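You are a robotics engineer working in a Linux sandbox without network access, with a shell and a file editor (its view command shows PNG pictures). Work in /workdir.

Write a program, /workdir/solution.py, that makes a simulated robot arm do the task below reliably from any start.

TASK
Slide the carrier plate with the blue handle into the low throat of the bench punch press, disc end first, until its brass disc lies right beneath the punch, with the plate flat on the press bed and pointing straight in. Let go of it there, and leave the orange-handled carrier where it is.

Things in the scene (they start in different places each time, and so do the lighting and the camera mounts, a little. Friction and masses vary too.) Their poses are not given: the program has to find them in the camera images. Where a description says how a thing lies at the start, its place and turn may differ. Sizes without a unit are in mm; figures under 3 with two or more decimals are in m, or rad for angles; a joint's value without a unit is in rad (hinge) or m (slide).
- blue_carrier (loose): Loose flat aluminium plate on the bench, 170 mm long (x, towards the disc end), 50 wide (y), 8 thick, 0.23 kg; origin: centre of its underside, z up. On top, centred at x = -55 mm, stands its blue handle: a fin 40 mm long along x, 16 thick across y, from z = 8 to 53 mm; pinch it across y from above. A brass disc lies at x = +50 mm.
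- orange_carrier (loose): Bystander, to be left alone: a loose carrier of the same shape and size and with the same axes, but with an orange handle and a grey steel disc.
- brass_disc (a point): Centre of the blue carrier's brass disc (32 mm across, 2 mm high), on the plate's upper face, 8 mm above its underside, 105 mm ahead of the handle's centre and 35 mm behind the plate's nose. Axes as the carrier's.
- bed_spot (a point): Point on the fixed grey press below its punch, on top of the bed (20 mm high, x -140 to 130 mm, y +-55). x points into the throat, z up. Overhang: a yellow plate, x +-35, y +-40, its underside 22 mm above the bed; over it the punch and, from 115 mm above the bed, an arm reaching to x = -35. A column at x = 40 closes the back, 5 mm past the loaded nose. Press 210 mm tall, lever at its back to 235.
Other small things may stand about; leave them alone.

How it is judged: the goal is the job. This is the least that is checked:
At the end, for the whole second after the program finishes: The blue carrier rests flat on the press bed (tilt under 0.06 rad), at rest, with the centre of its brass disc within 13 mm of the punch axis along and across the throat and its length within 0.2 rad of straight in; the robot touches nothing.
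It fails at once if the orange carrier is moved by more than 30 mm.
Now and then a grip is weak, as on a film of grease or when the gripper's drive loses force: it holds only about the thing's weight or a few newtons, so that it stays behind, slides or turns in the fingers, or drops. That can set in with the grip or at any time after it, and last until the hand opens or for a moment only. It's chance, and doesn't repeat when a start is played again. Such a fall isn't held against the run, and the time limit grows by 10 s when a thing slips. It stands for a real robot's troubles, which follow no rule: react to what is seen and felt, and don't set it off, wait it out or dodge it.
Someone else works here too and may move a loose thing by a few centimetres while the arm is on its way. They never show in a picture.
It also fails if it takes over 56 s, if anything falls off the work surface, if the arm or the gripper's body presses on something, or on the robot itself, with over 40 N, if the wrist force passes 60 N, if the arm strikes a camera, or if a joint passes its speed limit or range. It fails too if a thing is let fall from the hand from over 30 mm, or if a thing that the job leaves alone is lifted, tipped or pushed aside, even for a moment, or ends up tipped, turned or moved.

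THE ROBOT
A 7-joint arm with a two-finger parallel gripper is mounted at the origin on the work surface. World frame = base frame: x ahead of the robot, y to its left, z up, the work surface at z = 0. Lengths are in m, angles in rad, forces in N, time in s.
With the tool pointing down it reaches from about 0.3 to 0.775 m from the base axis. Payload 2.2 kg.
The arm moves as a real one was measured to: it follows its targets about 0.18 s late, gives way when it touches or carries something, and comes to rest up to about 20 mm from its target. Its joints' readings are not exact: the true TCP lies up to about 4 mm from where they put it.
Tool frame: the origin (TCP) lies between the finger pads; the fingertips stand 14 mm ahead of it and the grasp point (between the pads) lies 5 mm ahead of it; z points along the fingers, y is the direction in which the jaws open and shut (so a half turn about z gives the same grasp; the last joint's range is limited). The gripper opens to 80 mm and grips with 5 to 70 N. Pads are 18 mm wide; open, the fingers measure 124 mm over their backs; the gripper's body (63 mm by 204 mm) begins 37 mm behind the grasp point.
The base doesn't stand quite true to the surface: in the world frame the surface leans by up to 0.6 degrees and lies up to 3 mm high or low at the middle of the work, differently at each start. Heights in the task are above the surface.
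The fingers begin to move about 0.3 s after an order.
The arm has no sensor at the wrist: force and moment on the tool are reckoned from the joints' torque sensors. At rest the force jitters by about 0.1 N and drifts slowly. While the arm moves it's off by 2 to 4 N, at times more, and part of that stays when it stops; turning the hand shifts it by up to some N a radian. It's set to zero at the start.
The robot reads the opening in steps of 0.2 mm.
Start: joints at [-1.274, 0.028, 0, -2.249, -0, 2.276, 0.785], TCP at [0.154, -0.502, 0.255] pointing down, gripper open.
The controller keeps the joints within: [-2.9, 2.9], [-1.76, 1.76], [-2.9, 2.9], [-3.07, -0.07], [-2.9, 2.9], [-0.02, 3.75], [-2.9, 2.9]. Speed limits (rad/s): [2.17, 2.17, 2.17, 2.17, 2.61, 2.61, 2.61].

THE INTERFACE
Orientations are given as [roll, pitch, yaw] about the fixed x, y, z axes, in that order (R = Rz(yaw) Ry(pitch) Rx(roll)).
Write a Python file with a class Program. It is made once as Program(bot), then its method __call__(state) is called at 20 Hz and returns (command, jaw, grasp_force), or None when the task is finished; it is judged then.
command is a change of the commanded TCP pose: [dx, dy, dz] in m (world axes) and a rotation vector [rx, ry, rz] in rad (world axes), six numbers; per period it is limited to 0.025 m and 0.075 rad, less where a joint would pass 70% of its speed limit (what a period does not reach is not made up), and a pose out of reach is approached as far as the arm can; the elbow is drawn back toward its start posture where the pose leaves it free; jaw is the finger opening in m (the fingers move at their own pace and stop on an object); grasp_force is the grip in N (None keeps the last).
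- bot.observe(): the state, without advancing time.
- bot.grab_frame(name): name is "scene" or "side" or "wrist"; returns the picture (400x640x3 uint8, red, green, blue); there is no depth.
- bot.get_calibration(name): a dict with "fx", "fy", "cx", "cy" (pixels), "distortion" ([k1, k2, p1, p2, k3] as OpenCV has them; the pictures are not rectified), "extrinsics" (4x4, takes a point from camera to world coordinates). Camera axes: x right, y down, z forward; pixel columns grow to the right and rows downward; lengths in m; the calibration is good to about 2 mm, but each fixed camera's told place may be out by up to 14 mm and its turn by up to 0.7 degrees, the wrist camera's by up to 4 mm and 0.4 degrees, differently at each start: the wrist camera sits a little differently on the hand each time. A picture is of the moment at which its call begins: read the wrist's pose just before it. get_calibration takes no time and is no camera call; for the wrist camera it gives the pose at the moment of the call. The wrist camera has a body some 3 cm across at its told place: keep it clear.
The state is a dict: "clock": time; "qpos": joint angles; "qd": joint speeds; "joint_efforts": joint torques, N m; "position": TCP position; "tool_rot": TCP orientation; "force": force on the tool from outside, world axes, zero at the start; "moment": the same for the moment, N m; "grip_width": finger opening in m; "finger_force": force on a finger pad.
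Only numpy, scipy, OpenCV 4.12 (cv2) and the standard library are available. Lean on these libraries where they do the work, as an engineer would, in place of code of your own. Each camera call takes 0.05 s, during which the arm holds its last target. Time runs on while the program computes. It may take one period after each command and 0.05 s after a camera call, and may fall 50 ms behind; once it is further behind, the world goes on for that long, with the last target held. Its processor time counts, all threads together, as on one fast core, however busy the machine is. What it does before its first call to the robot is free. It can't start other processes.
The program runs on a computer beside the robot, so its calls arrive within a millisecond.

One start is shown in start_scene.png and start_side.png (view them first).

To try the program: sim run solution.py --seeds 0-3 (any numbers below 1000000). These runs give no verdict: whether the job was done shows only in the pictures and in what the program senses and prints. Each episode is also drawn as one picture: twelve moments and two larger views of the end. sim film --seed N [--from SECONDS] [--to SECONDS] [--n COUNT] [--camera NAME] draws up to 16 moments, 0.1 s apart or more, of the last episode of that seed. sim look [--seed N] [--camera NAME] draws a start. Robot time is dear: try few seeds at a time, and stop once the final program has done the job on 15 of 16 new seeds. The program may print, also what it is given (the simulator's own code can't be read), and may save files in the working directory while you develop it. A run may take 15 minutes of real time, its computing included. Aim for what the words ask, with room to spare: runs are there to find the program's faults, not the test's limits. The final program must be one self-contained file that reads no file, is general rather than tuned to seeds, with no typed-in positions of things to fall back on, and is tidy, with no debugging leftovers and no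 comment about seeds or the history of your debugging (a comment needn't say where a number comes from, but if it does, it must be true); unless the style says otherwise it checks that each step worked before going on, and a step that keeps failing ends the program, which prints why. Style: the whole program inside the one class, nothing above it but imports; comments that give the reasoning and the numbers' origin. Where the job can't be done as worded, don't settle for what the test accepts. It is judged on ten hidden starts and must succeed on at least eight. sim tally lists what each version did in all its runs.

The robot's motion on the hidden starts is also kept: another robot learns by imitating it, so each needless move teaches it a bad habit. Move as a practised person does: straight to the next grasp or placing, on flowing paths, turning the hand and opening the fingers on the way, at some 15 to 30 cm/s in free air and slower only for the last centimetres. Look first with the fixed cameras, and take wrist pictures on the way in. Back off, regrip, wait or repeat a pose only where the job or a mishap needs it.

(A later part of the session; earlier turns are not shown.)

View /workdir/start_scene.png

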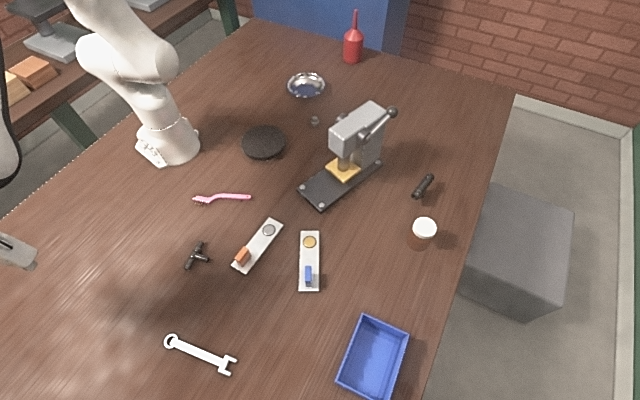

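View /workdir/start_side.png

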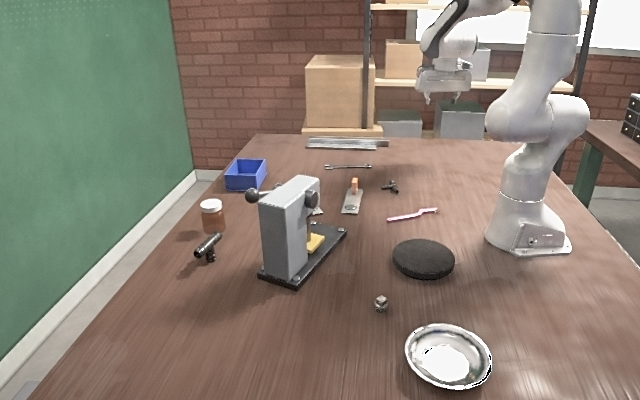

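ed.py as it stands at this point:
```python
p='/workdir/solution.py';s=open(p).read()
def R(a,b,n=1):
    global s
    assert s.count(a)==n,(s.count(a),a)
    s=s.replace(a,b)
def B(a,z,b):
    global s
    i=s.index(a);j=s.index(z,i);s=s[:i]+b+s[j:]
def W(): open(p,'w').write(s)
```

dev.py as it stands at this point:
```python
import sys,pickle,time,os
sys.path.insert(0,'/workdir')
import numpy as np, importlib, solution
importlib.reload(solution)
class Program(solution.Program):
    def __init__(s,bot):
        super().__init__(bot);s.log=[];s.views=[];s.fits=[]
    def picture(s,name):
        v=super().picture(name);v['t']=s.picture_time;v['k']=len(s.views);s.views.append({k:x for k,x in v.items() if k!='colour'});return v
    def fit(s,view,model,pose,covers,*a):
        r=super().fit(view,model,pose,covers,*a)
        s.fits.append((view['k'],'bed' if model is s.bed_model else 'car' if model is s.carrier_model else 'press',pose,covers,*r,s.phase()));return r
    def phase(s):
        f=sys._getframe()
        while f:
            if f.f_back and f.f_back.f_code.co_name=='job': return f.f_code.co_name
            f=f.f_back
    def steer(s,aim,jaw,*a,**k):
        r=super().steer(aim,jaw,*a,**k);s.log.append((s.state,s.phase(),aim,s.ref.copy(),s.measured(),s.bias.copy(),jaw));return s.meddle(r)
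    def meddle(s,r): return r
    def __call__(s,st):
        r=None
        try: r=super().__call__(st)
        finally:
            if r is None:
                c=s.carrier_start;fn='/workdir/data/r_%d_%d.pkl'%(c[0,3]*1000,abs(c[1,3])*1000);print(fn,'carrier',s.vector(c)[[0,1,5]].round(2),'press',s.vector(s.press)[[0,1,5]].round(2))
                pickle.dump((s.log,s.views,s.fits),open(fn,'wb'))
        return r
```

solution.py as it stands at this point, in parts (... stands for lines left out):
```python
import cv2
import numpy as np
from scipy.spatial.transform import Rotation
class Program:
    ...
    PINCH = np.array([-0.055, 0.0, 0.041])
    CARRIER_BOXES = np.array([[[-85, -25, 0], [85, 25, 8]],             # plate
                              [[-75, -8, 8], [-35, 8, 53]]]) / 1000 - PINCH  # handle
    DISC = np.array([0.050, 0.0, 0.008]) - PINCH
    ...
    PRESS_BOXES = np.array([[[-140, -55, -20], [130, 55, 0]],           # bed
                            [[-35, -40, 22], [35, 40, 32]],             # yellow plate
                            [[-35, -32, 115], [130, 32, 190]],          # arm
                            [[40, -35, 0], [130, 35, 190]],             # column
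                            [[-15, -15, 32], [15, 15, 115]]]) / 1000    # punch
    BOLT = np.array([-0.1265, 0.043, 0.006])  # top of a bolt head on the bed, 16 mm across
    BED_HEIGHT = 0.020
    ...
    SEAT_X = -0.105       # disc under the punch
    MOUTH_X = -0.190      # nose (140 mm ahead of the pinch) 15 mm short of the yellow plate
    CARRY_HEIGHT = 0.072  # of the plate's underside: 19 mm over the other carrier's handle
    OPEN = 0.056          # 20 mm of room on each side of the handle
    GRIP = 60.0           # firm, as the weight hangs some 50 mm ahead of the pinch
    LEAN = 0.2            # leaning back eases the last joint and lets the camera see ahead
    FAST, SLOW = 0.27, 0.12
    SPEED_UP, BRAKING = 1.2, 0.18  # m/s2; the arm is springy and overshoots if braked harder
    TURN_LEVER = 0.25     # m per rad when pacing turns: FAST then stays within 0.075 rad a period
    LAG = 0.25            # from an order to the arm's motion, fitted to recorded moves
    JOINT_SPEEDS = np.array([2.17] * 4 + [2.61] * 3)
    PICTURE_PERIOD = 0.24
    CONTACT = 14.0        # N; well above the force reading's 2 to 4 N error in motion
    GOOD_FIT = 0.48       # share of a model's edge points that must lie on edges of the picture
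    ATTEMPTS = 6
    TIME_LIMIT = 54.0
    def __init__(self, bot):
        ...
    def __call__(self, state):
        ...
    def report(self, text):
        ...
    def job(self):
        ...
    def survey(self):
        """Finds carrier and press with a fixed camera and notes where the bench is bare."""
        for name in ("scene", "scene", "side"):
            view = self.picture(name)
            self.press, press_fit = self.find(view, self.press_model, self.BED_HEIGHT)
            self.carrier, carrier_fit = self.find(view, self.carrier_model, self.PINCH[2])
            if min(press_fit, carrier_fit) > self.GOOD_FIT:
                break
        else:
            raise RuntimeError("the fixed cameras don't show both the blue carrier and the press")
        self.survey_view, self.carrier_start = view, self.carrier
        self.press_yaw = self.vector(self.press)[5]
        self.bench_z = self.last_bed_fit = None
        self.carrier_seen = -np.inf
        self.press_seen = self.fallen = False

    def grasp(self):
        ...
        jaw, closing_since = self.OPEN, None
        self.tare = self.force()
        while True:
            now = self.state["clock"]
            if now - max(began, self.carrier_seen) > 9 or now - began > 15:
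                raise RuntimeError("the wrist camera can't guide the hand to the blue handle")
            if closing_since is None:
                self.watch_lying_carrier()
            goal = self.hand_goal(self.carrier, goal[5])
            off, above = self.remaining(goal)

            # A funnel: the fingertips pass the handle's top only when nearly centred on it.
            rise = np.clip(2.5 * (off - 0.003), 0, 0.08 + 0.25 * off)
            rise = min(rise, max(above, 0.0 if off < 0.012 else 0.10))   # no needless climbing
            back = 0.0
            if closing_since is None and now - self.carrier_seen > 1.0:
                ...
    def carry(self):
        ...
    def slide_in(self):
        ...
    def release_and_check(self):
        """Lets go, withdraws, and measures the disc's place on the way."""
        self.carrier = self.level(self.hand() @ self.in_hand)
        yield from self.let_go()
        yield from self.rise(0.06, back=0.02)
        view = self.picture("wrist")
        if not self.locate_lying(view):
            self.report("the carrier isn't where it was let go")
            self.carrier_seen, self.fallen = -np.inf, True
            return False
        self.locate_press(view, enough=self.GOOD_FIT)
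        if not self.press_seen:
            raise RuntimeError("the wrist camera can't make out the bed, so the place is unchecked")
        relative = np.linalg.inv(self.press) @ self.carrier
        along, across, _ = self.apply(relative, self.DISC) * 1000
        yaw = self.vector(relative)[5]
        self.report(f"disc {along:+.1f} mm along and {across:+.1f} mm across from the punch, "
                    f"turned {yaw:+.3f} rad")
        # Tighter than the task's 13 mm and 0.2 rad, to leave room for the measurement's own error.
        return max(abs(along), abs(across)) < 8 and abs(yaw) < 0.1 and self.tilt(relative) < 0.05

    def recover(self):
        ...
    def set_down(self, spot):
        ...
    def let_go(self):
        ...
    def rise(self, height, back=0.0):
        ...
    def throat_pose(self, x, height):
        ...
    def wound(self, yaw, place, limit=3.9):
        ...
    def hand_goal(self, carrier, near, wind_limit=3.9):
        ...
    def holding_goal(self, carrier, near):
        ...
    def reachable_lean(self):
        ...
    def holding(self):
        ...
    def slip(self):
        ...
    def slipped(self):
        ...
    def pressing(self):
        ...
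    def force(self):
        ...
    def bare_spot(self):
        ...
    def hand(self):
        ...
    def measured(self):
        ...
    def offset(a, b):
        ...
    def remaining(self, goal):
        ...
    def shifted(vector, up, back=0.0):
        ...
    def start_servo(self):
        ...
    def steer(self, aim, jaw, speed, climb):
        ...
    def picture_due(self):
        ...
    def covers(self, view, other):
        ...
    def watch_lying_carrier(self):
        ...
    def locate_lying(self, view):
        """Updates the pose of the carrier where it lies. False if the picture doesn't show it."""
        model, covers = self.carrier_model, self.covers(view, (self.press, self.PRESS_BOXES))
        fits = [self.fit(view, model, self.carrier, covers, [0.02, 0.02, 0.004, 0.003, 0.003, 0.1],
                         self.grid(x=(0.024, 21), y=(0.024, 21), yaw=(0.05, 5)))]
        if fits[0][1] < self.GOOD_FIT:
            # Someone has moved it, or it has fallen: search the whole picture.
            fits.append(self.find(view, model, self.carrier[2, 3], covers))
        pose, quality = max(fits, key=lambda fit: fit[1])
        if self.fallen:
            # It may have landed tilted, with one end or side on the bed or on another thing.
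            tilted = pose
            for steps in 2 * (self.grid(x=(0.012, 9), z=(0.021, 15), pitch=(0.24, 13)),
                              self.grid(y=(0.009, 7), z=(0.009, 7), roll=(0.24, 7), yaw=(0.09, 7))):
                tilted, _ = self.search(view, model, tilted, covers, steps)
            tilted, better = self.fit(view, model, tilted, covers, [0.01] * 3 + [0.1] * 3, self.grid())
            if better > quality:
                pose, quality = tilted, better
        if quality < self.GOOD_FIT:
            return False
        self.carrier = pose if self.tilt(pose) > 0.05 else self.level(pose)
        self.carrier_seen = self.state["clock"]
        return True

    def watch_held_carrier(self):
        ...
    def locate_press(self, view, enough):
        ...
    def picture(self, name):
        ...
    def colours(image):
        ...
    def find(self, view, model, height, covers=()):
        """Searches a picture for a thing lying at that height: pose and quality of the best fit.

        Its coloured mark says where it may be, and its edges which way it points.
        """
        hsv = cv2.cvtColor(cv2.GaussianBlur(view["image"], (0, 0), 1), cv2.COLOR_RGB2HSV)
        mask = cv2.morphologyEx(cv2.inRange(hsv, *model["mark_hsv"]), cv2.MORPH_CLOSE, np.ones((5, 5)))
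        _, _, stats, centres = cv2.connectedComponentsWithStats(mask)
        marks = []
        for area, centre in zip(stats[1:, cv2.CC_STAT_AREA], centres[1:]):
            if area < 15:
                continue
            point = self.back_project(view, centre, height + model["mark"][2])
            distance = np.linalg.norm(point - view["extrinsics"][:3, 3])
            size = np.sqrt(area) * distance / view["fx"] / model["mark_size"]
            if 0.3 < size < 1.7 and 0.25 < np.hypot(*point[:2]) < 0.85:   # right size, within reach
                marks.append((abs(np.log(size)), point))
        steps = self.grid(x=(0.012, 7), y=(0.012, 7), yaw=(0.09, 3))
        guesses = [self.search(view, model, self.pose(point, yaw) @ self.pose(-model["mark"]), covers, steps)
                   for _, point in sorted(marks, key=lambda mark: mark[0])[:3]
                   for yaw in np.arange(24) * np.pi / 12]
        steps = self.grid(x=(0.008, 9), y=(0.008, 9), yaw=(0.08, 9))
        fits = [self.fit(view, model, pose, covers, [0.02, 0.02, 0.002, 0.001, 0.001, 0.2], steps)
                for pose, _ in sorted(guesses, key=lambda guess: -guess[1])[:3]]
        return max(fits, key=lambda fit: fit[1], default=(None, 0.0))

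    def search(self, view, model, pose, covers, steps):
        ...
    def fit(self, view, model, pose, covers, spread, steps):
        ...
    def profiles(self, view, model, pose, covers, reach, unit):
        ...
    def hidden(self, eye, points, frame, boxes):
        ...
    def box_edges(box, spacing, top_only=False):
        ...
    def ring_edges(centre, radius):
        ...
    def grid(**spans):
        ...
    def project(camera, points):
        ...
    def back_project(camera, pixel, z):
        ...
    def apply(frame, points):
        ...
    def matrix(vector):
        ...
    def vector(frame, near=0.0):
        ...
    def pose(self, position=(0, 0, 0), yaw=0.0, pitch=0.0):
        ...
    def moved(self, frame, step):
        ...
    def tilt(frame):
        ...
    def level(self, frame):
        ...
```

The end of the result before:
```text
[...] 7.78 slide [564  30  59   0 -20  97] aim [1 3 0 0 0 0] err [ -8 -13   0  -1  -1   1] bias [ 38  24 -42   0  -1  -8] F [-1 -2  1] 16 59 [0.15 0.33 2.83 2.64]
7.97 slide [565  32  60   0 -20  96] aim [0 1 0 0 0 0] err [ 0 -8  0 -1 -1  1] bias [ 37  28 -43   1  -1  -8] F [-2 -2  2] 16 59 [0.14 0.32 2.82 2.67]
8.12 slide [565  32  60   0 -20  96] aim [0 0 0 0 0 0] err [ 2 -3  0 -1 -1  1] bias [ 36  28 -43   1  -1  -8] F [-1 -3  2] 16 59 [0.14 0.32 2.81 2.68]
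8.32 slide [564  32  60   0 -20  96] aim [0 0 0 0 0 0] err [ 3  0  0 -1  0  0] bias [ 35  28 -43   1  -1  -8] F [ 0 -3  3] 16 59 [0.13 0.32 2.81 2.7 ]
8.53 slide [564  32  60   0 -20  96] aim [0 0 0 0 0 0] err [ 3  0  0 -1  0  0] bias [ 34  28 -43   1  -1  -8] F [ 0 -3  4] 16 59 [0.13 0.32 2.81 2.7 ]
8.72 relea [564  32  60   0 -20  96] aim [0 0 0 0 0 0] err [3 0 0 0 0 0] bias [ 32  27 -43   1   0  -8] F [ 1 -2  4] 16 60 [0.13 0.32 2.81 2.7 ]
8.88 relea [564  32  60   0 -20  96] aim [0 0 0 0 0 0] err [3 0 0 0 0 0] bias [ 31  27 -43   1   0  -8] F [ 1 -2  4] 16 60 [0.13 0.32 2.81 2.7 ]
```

```bash
cd /workdir; cat > t10.py <<'E'
import pickle,glob,numpy as np,solution,cv2
np.set_printoptions(precision=1,suppress=True,linewidth=220)
s=solution.Program(None);K=np.array([1000]*3+[1000]*3)
plate,handle=s.CARRIER_BOXES
def model(ps,hs,nobase,ring=True):
    h=s.box_edges(handle,hs)
    if nobase: h=h[(h[:,2]>handle[0,2]+1e-6)|(h[:,4]==1)]
    return dict(s.carrier_model,edges=np.vstack([s.box_edges(plate,ps,True),h,s.ring_edges(s.DISC+[0,0,.001],.016)]))
V={'now':(s.carrier_model,[.005,.005,.002,.005,.005,.05],s.grid(x=(.004,5),y=(.008,9),yaw=(.05,5))),
'fine':(model(.003,.005,1),[.005,.005,.002,.005,.005,.03],s.grid(x=(.004,9),y=(.006,13),yaw=(.04,9))),
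'noyaw':(model(.003,.005,1),[.005,.005,.002,.005,.005,.02],s.grid(x=(.003,7),y=(.006,13))),
'noyaw2':(model(.005,.008,1),[.005,.005,.002,.005,.005,.02],s.grid(x=(.003,7),y=(.006,13))),
'z':(model(.003,.005,1),[.005,.005,.002,.01,.005,.02],s.grid(x=(.003,7),y=(.006,13),z=(.002,5)))}
E={k:[] for k in V};O=[]
for f in sorted(glob.glob('data/r_*.pkl')):
    log,views,fits=pickle.load(open(f,'rb'))
    k,n,p0,cov,p,q,ph=[x for x in fits if x[6]=='grasp'][-1];v=dict(views[k],colour=s.colours(views[k]['image']))
    H=s.matrix([l for l in log if l[0]['finger_force']>30][-1][4]);C=[x for x in fits if x[1]=='car'][-1][4];tr=s.vector(np.linalg.inv(H)@C)
    print(f[7:-4].ljust(8),(tr*K)[[0,1,5]],end=' | ')
    for name,(m,sp,g) in V.items():
        P,q=s.fit(v,m,p0,cov,sp,g);e=s.vector(np.linalg.inv(v['hand'])@P);E[name].append((e-tr)*K);print((e*K)[[0,1,5]],'%.2f'%q,end=' ')
    print()
for k in E: print(k,np.median(np.abs(E[k]),0),np.max(np.abs(E[k]),0))
E
python3 t10.py
```

```text
354_144  [-0.8 -3.5 -5.2] | [-0.  -2.7 48.4] 0.67 [-0.  -2.7 46.7] 0.68 [-0.  -2.8 41.5] 0.68 [ 0.  -2.8 38.1] 0.63 [-0.  -2.9 40.8] 0.68 
409_45   [ -1.8   3.1 -33.9] | [ -1.9   2.1 -23.2] 0.70 [ -1.9   2.1 -23.7] 0.70 [ -1.9   2.1 -22.5] 0.70 [ -1.9   2.1 -21.6] 0.70 [ -1.9   2.  -22.8] 0.69 
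423_149  [ 87.5  -8.1 -50. ] | [-0.3  1.7 -2.6] 0.73 [-0.3  1.7 -3.2] 0.73 [-0.3  1.7 -1.2] 0.73 [-0.3  1.7 -0.3] 0.73 [-0.3  1.6 -1.6] 0.73 
473_360  [  0.5   1.3 -11.2] | [ 0.9  1.3 -4.3] 0.70 [ 0.9  1.2 -6.4] 0.71 [ 0.9  1.2 -6.7] 0.71 [ 1.5  1.4 -0.9] 0.69 [ 1.   1.1 -6.5] 0.79 
500_265  [-0.7  1.3  2.3] | [1.3 1.4 3.3] 0.73 [1.3 1.3 0.7] 0.71 [1.3 1.4 1.7] 0.71 [1.3 1.4 2.9] 0.73 [1.2 1.3 1.4] 0.71 
557_246  [  2.1  -0.5 -19.3] | [  3.3  -0.2 -23. ] 0.57 [  4.2  -0.5 -16.9] 0.66 [  4.2  -0.5 -15.7] 0.66 [  4.2  -0.5 -13.7] 0.65 [  3.5  -1.  -17.3] 0.70 
566_169  [-1.3 -1.9 -4.3] | [ 0.6 -1.9  8.7] 0.73 [ 0.6 -1.9  6.4] 0.72 [ 0.6 -1.9  7.1] 0.72 [ 0.6 -1.9  7.8] 0.73 [ 0.6 -2.1  5.2] 0.75 
583_283  [-1.5 -0.4 -3.1] | [-0.9  0.4  2.1] 0.66 [-0.9  0.4  1.9] 0.68 [-0.9  0.4  2.5] 0.68 [-0.9  0.4  2.8] 0.66 [-0.9  0.3  2.3] 0.68 
587_81   [ 0.2  1.4 -4.1] | [ 0.4  1.3 -2.4] 0.69 [ 0.3  1.2 -6.4] 0.67 [ 0.3  1.2 -5.2] 0.67 [ 0.4  1.2 -2.1] 0.67 [ 0.3  1.  -5.7] 0.67 
591_35   [ -3.2   1.5 -25.7] | [ -2.    1.8 -14.9] 0.50 [ -2.2   1.7 -19.7] 0.69 [ -2.1   1.7 -16.2] 0.69 [ -1.9   1.8 -11.1] 0.46 [ -2.2   1.5 -20.7] 0.75 
613_46   [ 0.2 -2.5 -1.8] | [ 4.  -1.1  3.1] 0.55 [ 2.7 -1.2  6.7] 0.61 [ 2.7 -1.2  6.4] 0.61 [ 3.9 -1.2  3.4] 0.55 [ 2.1 -1.5 -0.3] 0.68 
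620_175  [-1.5 -1.4 -7.5] | [-0.7 -0.7 -4.7] 0.73 [-0.7 -0.8 -4.6] 0.73 [-0.7 -0.8 -4.5] 0.73 [-0.7 -0.7 -5.4] 0.73 [-0.7 -1.  -5. ] 0.75 
621_96   [  1.8  -0.4 -11.4] | [  2.6   0.7 -15.7] 0.65 [  2.6   0.6 -14.4] 0.67 [  2.6   0.6 -13.5] 0.67 [  2.6   0.7 -13.2] 0.69 [  2.7   0.3 -12.5] 0.71 
652_215  [-2.8  0.7 -4.5] | [-0.   1.9 -4. ] 0.86 [-0.1  1.9 -5.4] 0.92 [-0.1  1.9 -2.6] 0.92 [-0.   1.9 -2.7] 0.94 [-0.6  1.8 -0.9] 0.94 
655_114  [  2.3   2.9 -25.3] | [  3.6   3.5 -13.7] 0.50 [  3.8   3.3 -17.9] 0.54 [  3.7   3.4 -10.5] 0.52 [4.1 3.4 3.1] 0.62 [  3.7   3.3 -10.1] 0.59 
719_280  [-0.6  0.3 -0.9] | [2.4 0.7 0.6] 0.58 [0.6 0.6 4.9] 0.68 [0.6 0.6 4.9] 0.68 [0.6 0.6 4.3] 0.65 [0.6 0.6 4.9] 0.68 
now [1.2 0.6 1.7 2.4 2.2 5.1] [87.7  9.8 19.8 15.1  6.  53.7]
fine [1.1 0.5 1.9 2.4 1.7 5.5] [87.7  9.7 19.8 15.6  6.  52. ]
noyaw [1.1 0.5 2.  2.6 1.7 5.7] [87.7  9.8 19.8 15.8  6.2 48.8]
noyaw2 [1.2 0.5 1.8 2.  2.5 5.8] [87.7  9.8 19.8 15.5  6.  49.6]
z [1.1 0.5 1.6 6.1 1.6 4.8] [87.7  9.7 19.8 19.5  6.1 48.4]
```

```bash
cd /workdir; python3 show.py 354_144 fp 6.2 11| cut -c1-185; python3 - <<'E'
import pickle,numpy as np
np.set_printoptions(precision=2,suppress=True,linewidth=220)
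log,_,_=pickle.load(open('/workdir/data/r_354_144.pkl','rb'))
for l in log:
    if 6.6<l[0]['clock']<9.3: print('%.2f'%l[0]['clock'],l[0]['force'],l[0]['moment'],'%.4f %.1f'%(l[0]['grip_width'],l[0]['finger_force']))
E
```

View /workdir/m.png

```text
19 6.42 carry car [488.2 -78.4 107.5   0.2  -0.   87.7] q0.62 [ 0.  -2.6 -0.4  0.6 20.1  4.8]
19 6.42 carry car [488.3 -78.4 107.1   0.3  -2.6  85.3] q0.72 [-0.  -2.7 -0.8  0.2 17.5  2.3]
20 6.67 carry car [499.2 -68.4  99.5   0.   -0.3  97.1] q0.59 [ 0.  -2.6 -0.4  0.6 20.1  4.8]
20 6.67 carry car [499.2 -68.5  99.2   0.2  -3.1  94.7] q0.72 [-0.1 -2.7 -0.6  0.2 17.3  2.3]
21 6.92 slide car [502.6 -62.1  73.9   1.5   0.1 101.5] q0.71 [ 0.  -2.7 -0.4  0.6 20.1  4.8]
21 6.92 slide car [503.4 -61.1  73.1   1.5   4.3  99.5] q0.74 [ 1.1 -2.7 -1.5  0.1 24.2  2.6]
21 6.92 slide bed [623.2 120.   17.5  -0.    0.  102.5] q0.88 
22 7.17 slide car [515.8 -47.6  58.1   0.4  -0.  104.1] q0.70 [ 0.  -2.7 -0.4  0.5 20.1  4.8]
22 7.17 slide car [516.7 -46.3  56.9   0.3   5.  102. ] q0.79 [ 1.4 -2.8 -1.9  0.  25.1  2.6]
23 7.42 slide car [535.2 -18.4  62.5  -0.6  -0.6 104. ] q0.61 [-0.  -2.7 -0.4  0.6 20.1  4.8]
23 7.42 slide car [536.2 -17.2  61.4  -0.7   5.2 101.5] q0.80 [ 1.4 -2.8 -1.8 -0.  26.   2.3]
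23 7.42 slide bed [625.9 122.1  15.4   0.1  -0.  101.4] q0.43 
24 7.67 slide car [550.6   8.7  60.4  -0.6  -0.6 102.9] q0.57 [-0.  -2.6 -0.4  0.6 20.1  4.8]
24 7.67 slide car [551.6  10.   59.3  -0.7   5.6 100.6] q0.82 [ 1.4 -2.7 -1.8  0.  26.3  2.5]
24 7.67 slide bed [623.7 121.4  18.   -0.1  -0.1 101.5] q0.63 
25 7.92 slide car [565.9  22.2  58.2  -0.8   5.6  99.8] q0.78 [ 1.4 -2.7 -1.9  0.1 26.3  2.5]
25 7.92 slide car [566.3  22.7  57.3  -0.9   7.4  99.3] q0.78 [ 1.8 -2.7 -2.8 -0.1 28.1  2. ]
25 7.92 slide car [565.9  22.3  58.1  -0.9   5.9  99.8] q0.78 [ 1.4 -2.7 -2.   0.  26.6  2.5]
25 7.92 slide bed [623.8 121.4  18.1   0.2  -0.1 100.9] q0.78 
26 8.18 slide car [570.3  30.1  58.3  -0.6   5.7  99.2] q0.84 [ 1.4 -2.8 -1.9  0.  26.3  2.5]
26 8.18 slide car [570.5  30.5  57.7  -0.6   6.6  98.8] q0.78 [ 1.8 -2.8 -2.5 -0.  27.2  2.1]
26 8.18 slide car [570.3  30.2  58.2  -0.6   5.4  99.2] q0.83 [ 1.5 -2.7 -1.9  0.  26.1  2.5]
26 8.18 slide bed [622.8 121.1  18.1   0.1  -0.  101.1] q0.99 
27 8.43 slide car [570.2  31.8  58.2  -0.5   5.8  99. ] q0.83 [ 1.4 -2.8 -1.8  0.  26.3  2.5]
27 8.43 slide car [570.4  32.1  57.8  -0.5   6.6  98.7] q0.78 [ 1.7 -2.8 -2.3 -0.  27.1  2.2]
27 8.43 slide car [570.1  31.8  58.3  -0.6   5.5  99.2] q0.83 [ 1.5 -2.7 -1.8  0.1 26.   2.7]
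27 8.43 slide bed [622.7 120.8  18.    0.1  -0.  101.1] q1.00 
28 8.68 slide car [569.8  32.   58.2  -0.3   5.8  98.8] q0.67 [ 1.5 -2.6 -1.8  0.1 26.3  2.4]
28 8.68 slide car [570.   31.8  58.3  -0.6   5.8  96.2] q0.80 [ 1.4 -2.9 -1.7 -0.7 26.2 -0.3]
28 8.68 slide car [569.7  31.5  58.9  -0.6   4.4  97.3] q0.76 [ 1.1 -2.8 -1.  -0.4 24.9  0.9]
28 8.68 slide bed [622.7 120.8  18.1   0.1  -0.  101.2] q0.99 
29 9.82 relea car [568.9  29.2  60.9   0.   -0.   95.9] q0.56 [  6.5  -1.2 -47.9  -0.6  20.3   0.1]
29 9.82 relea bed [622.6 119.4  19.4   0.1   0.  101.1] q0.91 
6.62 [ 0.02 -1.93  1.26] [-0.81  0.29  0.  ] 0.0157 59.2
6.72 [ 0.48 -1.79  1.53] [-0.9   0.32  0.08] 0.0157 59.2
6.78 [ 0.4  -0.82  0.64] [-0.92  0.34  0.1 ] 0.0157 59.2
6.83 [ 0.48 -0.5   0.97] [-0.99  0.38  0.12] 0.0157 59.2
6.88 [ 0.05 -0.64  1.69] [-1.18  0.33  0.04] 0.0157 59.2
6.97 [ 0.35 -2.26  0.67] [-1.08  0.41  0.14] 0.0157 59.2
7.03 [ 0.18 -2.75  1.21] [-1.07  0.31  0.06] 0.0157 59.2
7.08 [ 0.82 -3.7   0.93] [-1.    0.44  0.21] 0.0157 59.2
7.12 [ 0.35 -3.43 -0.68] [-0.79  0.38  0.14] 0.0157 59.2
7.22 [ 0.03 -4.94 -0.23] [-0.7   0.3   0.04] 0.0157 59.2
7.28 [ 0.84 -3.83 -0.64] [-0.48  0.24  0.08] 0.0157 59.2
7.33 [-0.97 -3.73 -1.  ] [-0.48  0.16 -0.15] 0.0157 59.2
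7.38 [-0.86 -4.19 -0.59] [-0.5  0.2 -0.1] 0.0157 59.2
7.47 [-0.98 -2.92  0.37] [-0.61  0.18 -0.16] 0.0157 59.2
7.53 [-0.71 -1.84  0.39] [-0.6   0.11 -0.17] 0.0157 59.2
7.58 [-0.79 -1.48  1.05] [-0.81  0.24 -0.09] 0.0157 59.2
7.62 [-0.74 -1.61  0.91] [-0.82  0.26 -0.07] 0.0157 59.2
7.72 [-7.48 -2.52 18.33] [-0.57  0.73 -0.16] 0.0157 59.2
7.78 [-1.15 -1.73  1.13] [-0.58  0.08 -0.26] 0.0157 59.2
7.83 [-1.65 -2.19  3.15] [-0.72  0.26 -0.19] 0.0157 59.2
7.88 [-1.02 -2.61  1.49] [-0.68  0.2  -0.18] 0.0157 59.2
7.97 [-1.53 -2.29  1.72] [-0.68  0.14 -0.24] 0.0157 59.2
8.03 [-1.52 -2.59  1.72] [-0.61  0.09 -0.26] 0.0157 59.1
8.07 [-1.32 -2.74  1.85] [-0.63  0.13 -0.21] 0.0157 59.1
8.12 [-0.65 -2.87  1.96] [-0.7   0.16 -0.1 ] 0.0157 59.1
8.22 [-0.21 -3.09  2.79] [-0.79  0.19 -0.04] 0.0157 59.1
8.28 [-0.37 -2.96  3.34] [-0.85  0.18 -0.05] 0.0157 59.1
8.32 [-0.1  -2.99  3.37] [-0.83  0.2   0.01] 0.0157 59.1
8.38 [-0.24 -2.53  3.95] [-0.65  0.21  0.01] 0.0157 59.1
8.47 [ 0.03 -2.51  3.91] [-0.67  0.17  0.01] 0.0157 59.1
8.53 [ 0.02 -2.62  3.93] [-0.66  0.15  0.02] 0.0157 59.2
8.57 [ 0.1  -2.47  3.94] [-0.67  0.14  0.01] 0.0157 59.2
8.62 [ 0.55 -2.32  3.46] [-0.48  0.05 -0.01] 0.0157 60.0
8.72 [ 0.55 -2.4   3.74] [-0.46  0.02 -0.01] 0.0157 60.0
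8.78 [ 0.53 -2.45  3.77] [-0.46  0.04 -0.01] 0.0157 60.0
8.82 [ 0.66 -2.4   3.71] [-0.46  0.01 -0.02] 0.0157 60.0
8.88 [ 0.68 -2.37  3.89] [-0.45  0.01 -0.02] 0.0157 60.0
8.93 [ 0.7  -2.37  4.01] [-0.45 -0.02 -0.03] 0.0157 60.0
8.97 [ 0.78 -2.37  4.12] [-0.45 -0.03 -0.02] 0.0157 60.0
9.03 [ 0.77 -2.43  4.23] [-0.44 -0.03 -0.02] 0.0157 60.0
9.07 [ 0.14 -2.14  2.77] [-0.57  0.18  0.04] 0.0179 0.0
9.12 [ 0.62 -1.97  2.87] [-0.57  0.23  0.11] 0.0218 0.0
9.18 [ 0.81 -1.88  3.04] [-0.59  0.25  0.17] 0.0266 0.0
9.22 [ 0.8  -2.03  3.01] [-0.61  0.27  0.17] 0.0313 0.0
9.28 [ 0.92 -1.92  3.08] [-0.59  0.27  0.19] 0.0363 0.0
```

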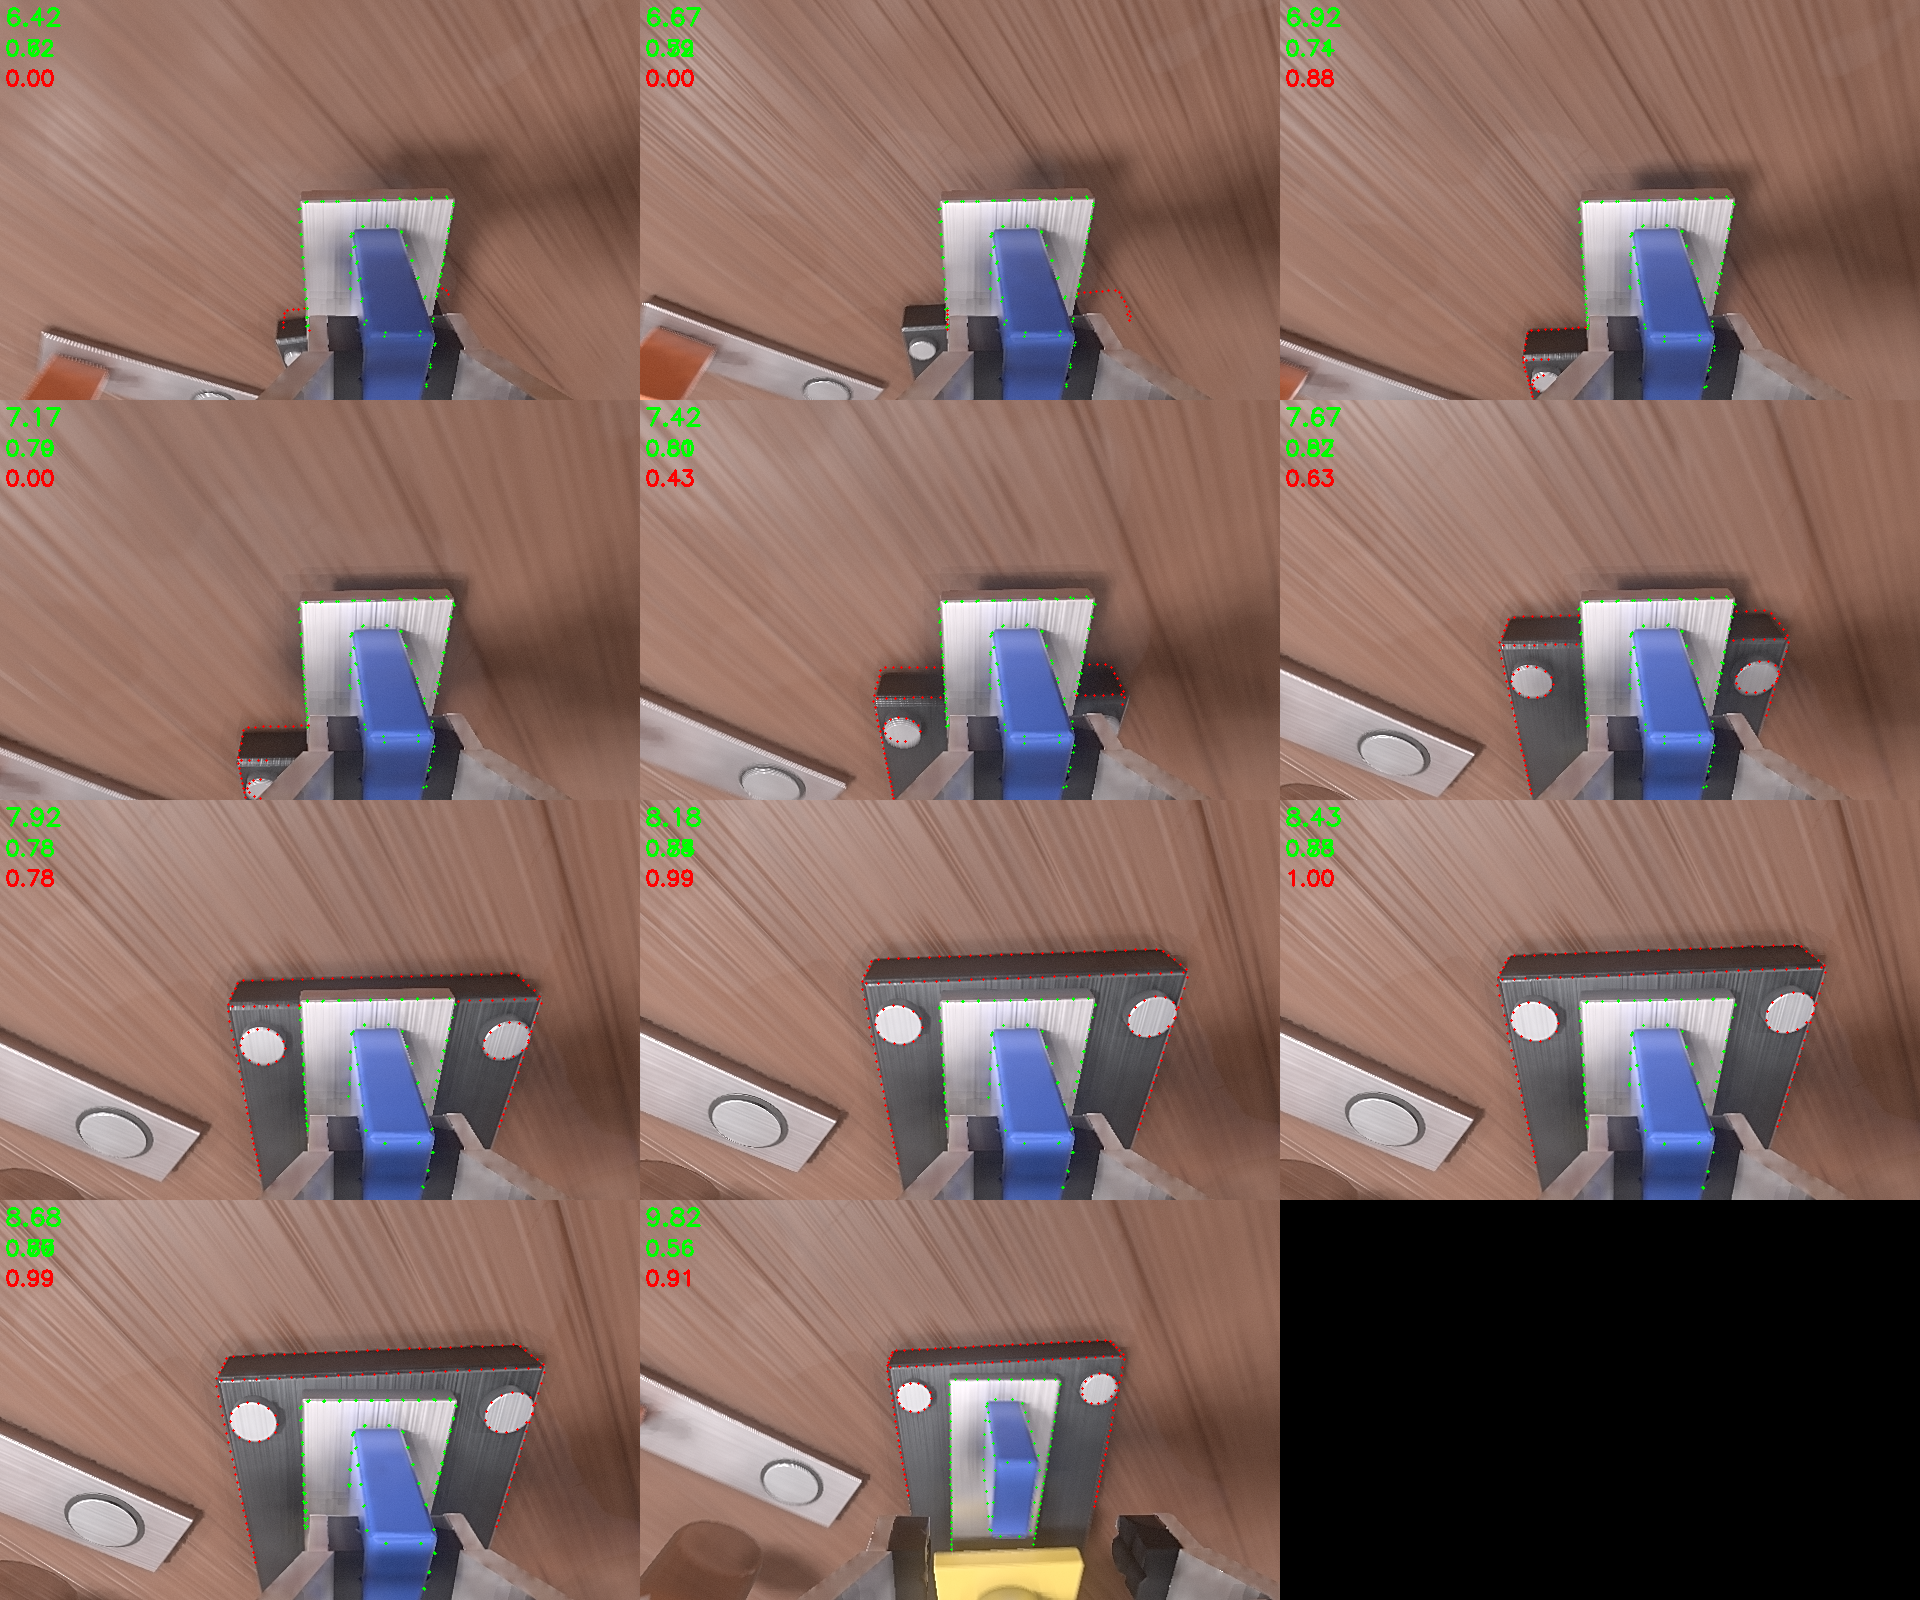

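```bash
cd /workdir; python3 - <<'E'
from ed import *
B('''        A shift in the pads is made up for''','''        hand[:3, 3] =''','''        Changes of its seat in the pads are made up for, except pitch, which the surface takes out.
        """
        seat = self.vector(self.in_hand)
        seat[4] = self.vector(self.as_grasped)[4]
        hand = carrier @ np.linalg.inv(self.matrix(seat))
''')
B('''        _, unmoved = self.fit(''','''        if not self.misses:''','''        to_hand = np.linalg.inv(view["hand"])
        # A handle that was pinched a little askew squares up bit by bit, so follow its heading.
        kept, kept_fit = self.fit(view, model, view["hand"] @ self.in_hand, covers,
                                  [0.0002, 0.0005, 0.0002, 0.002, 0.001, 0.03], self.grid())
        # In a weak grip it shifts in the pads' plane and pitches; the bed may level it again.
        starts = [self.in_hand] + [self.as_grasped] * int(abs(self.slip()[1]) > 0.08)
        moved, moved_fit = max((self.fit(view, model, view["hand"] @ start, covers,
                                         [0.004, 0.0005, 0.004, 0.003, 0.05, 0.03],
                                         self.grid(x=(0.009, 13), z=(0.012, 13), pitch=(0.18, 13)))
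                                for start in starts), key=lambda fit: fit[1])
        # Seen from above the tail, the fitted pitch wanders by some 0.04 rad, so a new pitch is
        # believed only if it fits much better than the old one.
        pitched = abs(self.vector(np.linalg.inv(kept) @ moved)[4]) > 0.02
        if moved_fit > max(kept_fit + (0.2 if pitched else 0.08), self.GOOD_FIT):
            self.in_hand = to_hand @ moved
        elif kept_fit > self.GOOD_FIT:
            self.in_hand = to_hand @ kept
        self.misses = 0 if moved_fit > self.GOOD_FIT or kept_fit > 0.4 else self.misses + 1
''')
R('''        # The pads have centred and squared the handle, so''','''        # The pads have pushed the handle to their middle, so''')
R("self.grid(x=(0.004, 5), y=(0.008, 9), yaw=(0.05, 5)))","self.grid(x=(0.003, 7), y=(0.006, 13), z=(0.002, 5), yaw=(0.04, 5)))")
W()
E
sim run dev.py --seeds 15-21 | grep -v drawn
```

```text
seed 15: ran (10.57 s, 0.22 s of it while the program computed)
  peaks (forces smoothed over 0.04 s; joint_speed as a share of its limit): {'wrist_N': 5.27, 'joint_speed': 0.63}
  printed:
      9.3 s  disc +1.4 mm along and -2.6 mm across from the punch, turned -0.001 rad
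    /workdir/data/r_354_144.pkl carrier [ 0.35 -0.14  0.05] press [0.62 0.12 1.01]
seed 16: ran (10.47 s, 0.23 s of it while the program computed)
  peaks (forces smoothed over 0.04 s; joint_speed as a share of its limit): {'wrist_N': 4.34, 'joint_speed': 0.4}; upsets: ['blue_carrier was moved 20 mm at 1.8 s']
  printed:
      9.1 s  disc -0.6 mm along and -1.2 mm across from the punch, turned +0.001 rad
    /workdir/data/r_571_83.pkl carrier [ 0.57 -0.08  2.94] press [0.64 0.11 1.24]
seed 17: ran (12.3 s, 0.2 s of it while the program computed)
  peaks (forces smoothed over 0.04 s; joint_speed as a share of its limit): {'wrist_N': 5.75, 'joint_speed': 0.42}
  printed:
     11.0 s  disc -0.3 mm along and -1.7 mm across from the punch, turned -0.018 rad
    /workdir/data/r_542_161.pkl carrier [ 0.54 -0.16 -1.55] press [0.61 0.11 1.25]
seed 18: ran (9.54 s, 0.29 s of it while the program computed)
  peaks (forces smoothed over 0.04 s; joint_speed as a share of its limit): {'wrist_N': 4.1, 'joint_speed': 0.41}; upsets: ['blue_carrier was moved 35 mm at 1.9 s']
  printed:
      8.2 s  disc +0.4 mm along and -2.5 mm across from the punch, turned +0.002 rad
    /workdir/data/r_491_191.pkl carrier [ 0.49 -0.19  0.94] press [0.65 0.19 1.04]
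seed 19: ran (14.19 s, 0.29 s of it while the program computed)
  peaks (forces smoothed over 0.04 s; joint_speed as a share of its limit): {'wrist_N': 3.82, 'joint_speed': 0.54}
  printed:
     12.9 s  disc -0.2 mm along and -2.9 mm across from the punch, turned +0.004 rad
    /workdir/data/r_443_88.pkl carrier [ 0.44 -0.09 -0.81] press [0.48 0.31 1.02]
seed 20: ran (9.48 s, 0.18 s of it while the program computed)
  peaks (forces smoothed over 0.04 s; joint_speed as a share of its limit): {'wrist_N': 4.4, 'joint_speed': 0.57}; upsets: ['blue_carrier was moved 26 mm at 0.9 s']
  printed:
      8.2 s  disc -0.2 mm along and -2.3 mm across from the punch, turned -0.003 rad
    /workdir/data/r_325_349.pkl carrier [ 0.33 -0.35  0.83] press [0.49 0.23 1.37]
seed 21: ran (10.43 s, 0.23 s of it while the program computed)
  peaks (forces smoothed over 0.04 s; joint_speed as a share of its limit): {'wrist_N': 3.53, 'joint_speed': 0.45}
  printed:
      9.1 s  disc +0.9 mm along and -1.0 mm across from the punch, turned +0.017 rad
    /workdir/data/r_506_196.pkl carrier [ 0.51 -0.2   2.96] press [0.51 0.26 1.04]
7 run
```

```bash
cd /workdir; python3 - <<'E'
from ed import *
B('''        for name in ("scene", "scene", "side"):''','''        self.press_yaw =''','''        presses, carriers = [], []
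        for name in ("scene", "side"):
            view = self.picture(name)
            if name == "scene":
                self.survey_view = view
            presses.append(self.find(view, self.press_model, self.BED_HEIGHT))
            carriers.append(self.find(view, self.carrier_model, self.PINCH[2]))
            (self.press, press_fit), (self.carrier, carrier_fit) = self.best(presses), self.best(carriers)
            if min(press_fit, carrier_fit) > self.GOOD_FIT:
                break
        # A poorer fit will do to set out on, since the wrist camera has to confirm it.
        if min(press_fit, carrier_fit) < 0.35:
            raise RuntimeError("the fixed cameras don't show both the blue carrier and the press")
        self.carrier_start = self.carrier
''')
R('return max(fits, key=lambda fit: fit[1], default=(None, 0.0))\n','''return self.best(fits)

    @staticmethod
    def best(fits):
        return max(fits, key=lambda fit: fit[1], default=(None, 0.0))
''')
R("pose, quality = max(fits, key=lambda fit: fit[1])","pose, quality = self.best(fits)")
B("        moved, moved_fit = max(","        # Seen from above",'''        steps = self.grid(x=(0.009, 13), z=(0.012, 13), pitch=(0.18, 13))
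        moved, moved_fit = self.best(self.fit(view, model, view["hand"] @ start, covers,
                                              [0.004, 0.0005, 0.004, 0.003, 0.05, 0.03], steps)
                                     for start in starts)
''')
R('''                self.watch_lying_carrier()
''','''                self.watch_lying_carrier()
                self.lean = min(self.lean, self.reachable_lean())
''')
B('''        yield from self.rise(0.06, back=0.02)''','''            self.report("the carrier isn't''','''        for height in (0.06, 0.05):   # a second look from higher up if glare spoils the first
            yield from self.rise(height, back=0.02)
            view = self.picture("wrist")
            if self.locate_lying(view):
                break
        else:
''')
W()
E
cat > clear.py <<'E'
import pickle,glob,sys,numpy as np,solution,cv2
s=solution.Program(None)
def dist(P,T,B):
    p=s.apply(np.linalg.inv(T),P)[:,None];return np.linalg.norm(np.maximum(0,np.maximum(B[:,0]-p,p-B[:,1])),axis=2).min()
body=s.box_edges(np.array([[-.0315,-.102,.037],[.0315,.102,.105]]),.008)[:,:3]
a=np.linspace(0,6.28,24);wr=np.vstack([np.c_[.047*np.cos(a),.047*np.sin(a),a*0+z] for z in (.11,.15,.2)])
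cam=np.array([[-.073,-.023,.083]]);plate=s.box_edges(s.CARRIER_BOXES[0],.005)[:,:3]
fing=s.box_edges(np.array([[-.01,-.05,-.009],[.01,.05,.037]]),.008)[:,:3]
om=dict(s.carrier_model,mark_hsv=((4,70,170),(20,255,255)));O=[]
for f in sorted(glob.glob('data/r_*.pkl')):
    log,views,fits=pickle.load(open(f,'rb'));v=dict(views[0],colour=s.colours(views[0]['image']))
    Or,q=s.find(v,om,.041);P=[x for x in fits if x[1]=='bed' and x[5]>.4][-1][4];R=[]
    Or=Or.copy();Or[2,3]=P[2,3]+.021
    for st,ph,aim,ref,m,b,j in log:
        H=s.matrix(m);C=H@s.pose(pitch=-m[4]);air=ph=='carry'
        R.append([dist(s.apply(H,np.vstack([body,wr])),P,s.PRESS_BOXES),dist(s.apply(H,cam),P,s.PRESS_BOXES)-.02,dist(s.apply(H,np.vstack([body,fing])),Or,s.CARRIER_BOXES),dist(s.apply(H,cam),Or,s.CARRIER_BOXES)-.02,dist(s.apply(C,plate),Or,s.CARRIER_BOXES) if air else 1,dist(s.apply(C,plate),P,s.PRESS_BOXES[1:3]) if ph in('carry','slide_in') else 1])
    print(f[7:-4].ljust(8),'hand-press cam-press hand-or cam-or plate-or plate-yellow',(np.min(R,0)*1000).round(),'lean %.2f'%-log[-1][3][4],'t %.1f'%log[-1][0]['clock'])
    bg=s.colours(cv2.medianBlur(v['image'],61));tk=cv2.morphologyEx((np.linalg.norm(v['colour']-bg,axis=2)>.3).astype('u1'),cv2.MORPH_OPEN,np.ones((2,2)))
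    o=v['image'][...,::-1].copy();o[tk>0]=o[tk>0]//2+np.uint8([0,127,0]);O.append(o[100:400,130:530])
cv2.imwrite('m.png',np.vstack([np.hstack(O[i:i+4]) for i in range(0,12,4)]))
E
python3 clear.py
```

View /workdir/m.png

```text
325_349  hand-press cam-press hand-or cam-or plate-or plate-yellow [ 46. 101.  25.  99.   0.   6.] lean 0.20 t 8.1
354_144  hand-press cam-press hand-or cam-or plate-or plate-yellow [ 44.  98.  64. 163.  77.  11.] lean 0.20 t 9.2
409_45   hand-press cam-press hand-or cam-or plate-or plate-yellow [ 44. 100. 112. 110.  55.   6.] lean 0.20 t 14.1
423_149  hand-press cam-press hand-or cam-or plate-or plate-yellow [ 45. 100. 185. 237.  80.   8.] lean 0.20 t 8.2
443_88   hand-press cam-press hand-or cam-or plate-or plate-yellow [ 41.  98. 111. 235.  21.   9.] lean 0.20 t 12.8
473_360  hand-press cam-press hand-or cam-or plate-or plate-yellow [45. 98. 42. 94. 31.  2.] lean 0.20 t 12.8
491_191  hand-press cam-press hand-or cam-or plate-or plate-yellow [ 46. 100.  21.  68.   0.   6.] lean 0.20 t 8.1
500_265  hand-press cam-press hand-or cam-or plate-or plate-yellow [ 44.  99.  90. 203.  37.   9.] lean 0.20 t 8.2
506_196  hand-press cam-press hand-or cam-or plate-or plate-yellow [ 46. 101.  92.  59.  88.   8.] lean 0.20 t 9.0
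542_161  hand-press cam-press hand-or cam-or plate-or plate-yellow [ 42.  89.  49. 126.  58.   8.] lean 0.21 t 10.9
557_246  hand-press cam-press hand-or cam-or plate-or plate-yellow [ 48. 103.  23.  75.  61.   8.] lean 0.20 t 8.1
566_169  hand-press cam-press hand-or cam-or plate-or plate-yellow [ 43.  96.  22. 105.  35.   5.] lean 0.20 t 11.4
571_83   hand-press cam-press hand-or cam-or plate-or plate-yellow [ 46.  90.  46. 111.  36.   7.] lean 0.20 t 9.0
583_283  hand-press cam-press hand-or cam-or plate-or plate-yellow [ 45.  99.  46. 112.  38.   3.] lean 0.20 t 12.8
587_81   hand-press cam-press hand-or cam-or plate-or plate-yellow [ 46.  93.  75. 104.  45.   4.] lean 0.20 t 13.5
591_35   hand-press cam-press hand-or cam-or plate-or plate-yellow [ 44.  98.  32. 126.  20.   8.] lean 0.21 t 10.6
613_46   hand-press cam-press hand-or cam-or plate-or plate-yellow [ 49. 103. 103. 188. 126.   9.] lean 0.20 t 8.7
620_175  hand-press cam-press hand-or cam-or plate-or plate-yellow [ 45. 101.  78. 128.  15.  11.] lean 0.20 t 14.9
621_96   hand-press cam-press hand-or cam-or plate-or plate-yellow [ 49. 103.  90. 122. 102.   8.] lean 0.20 t 8.6
652_215  hand-press cam-press hand-or cam-or plate-or plate-yellow [46. 99. 29. 61.  1. 10.] lean 0.20 t 13.6
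655_114  hand-press cam-press hand-or cam-or plate-or plate-yellow [ 51. 104.  44.  60.  48.  10.] lean 0.19 t 8.3
719_280  hand-press cam-press hand-or cam-or plate-or plate-yellow [ 45. 101.  16.  87.  42.   8.] lean 0.20 t 12.4
```

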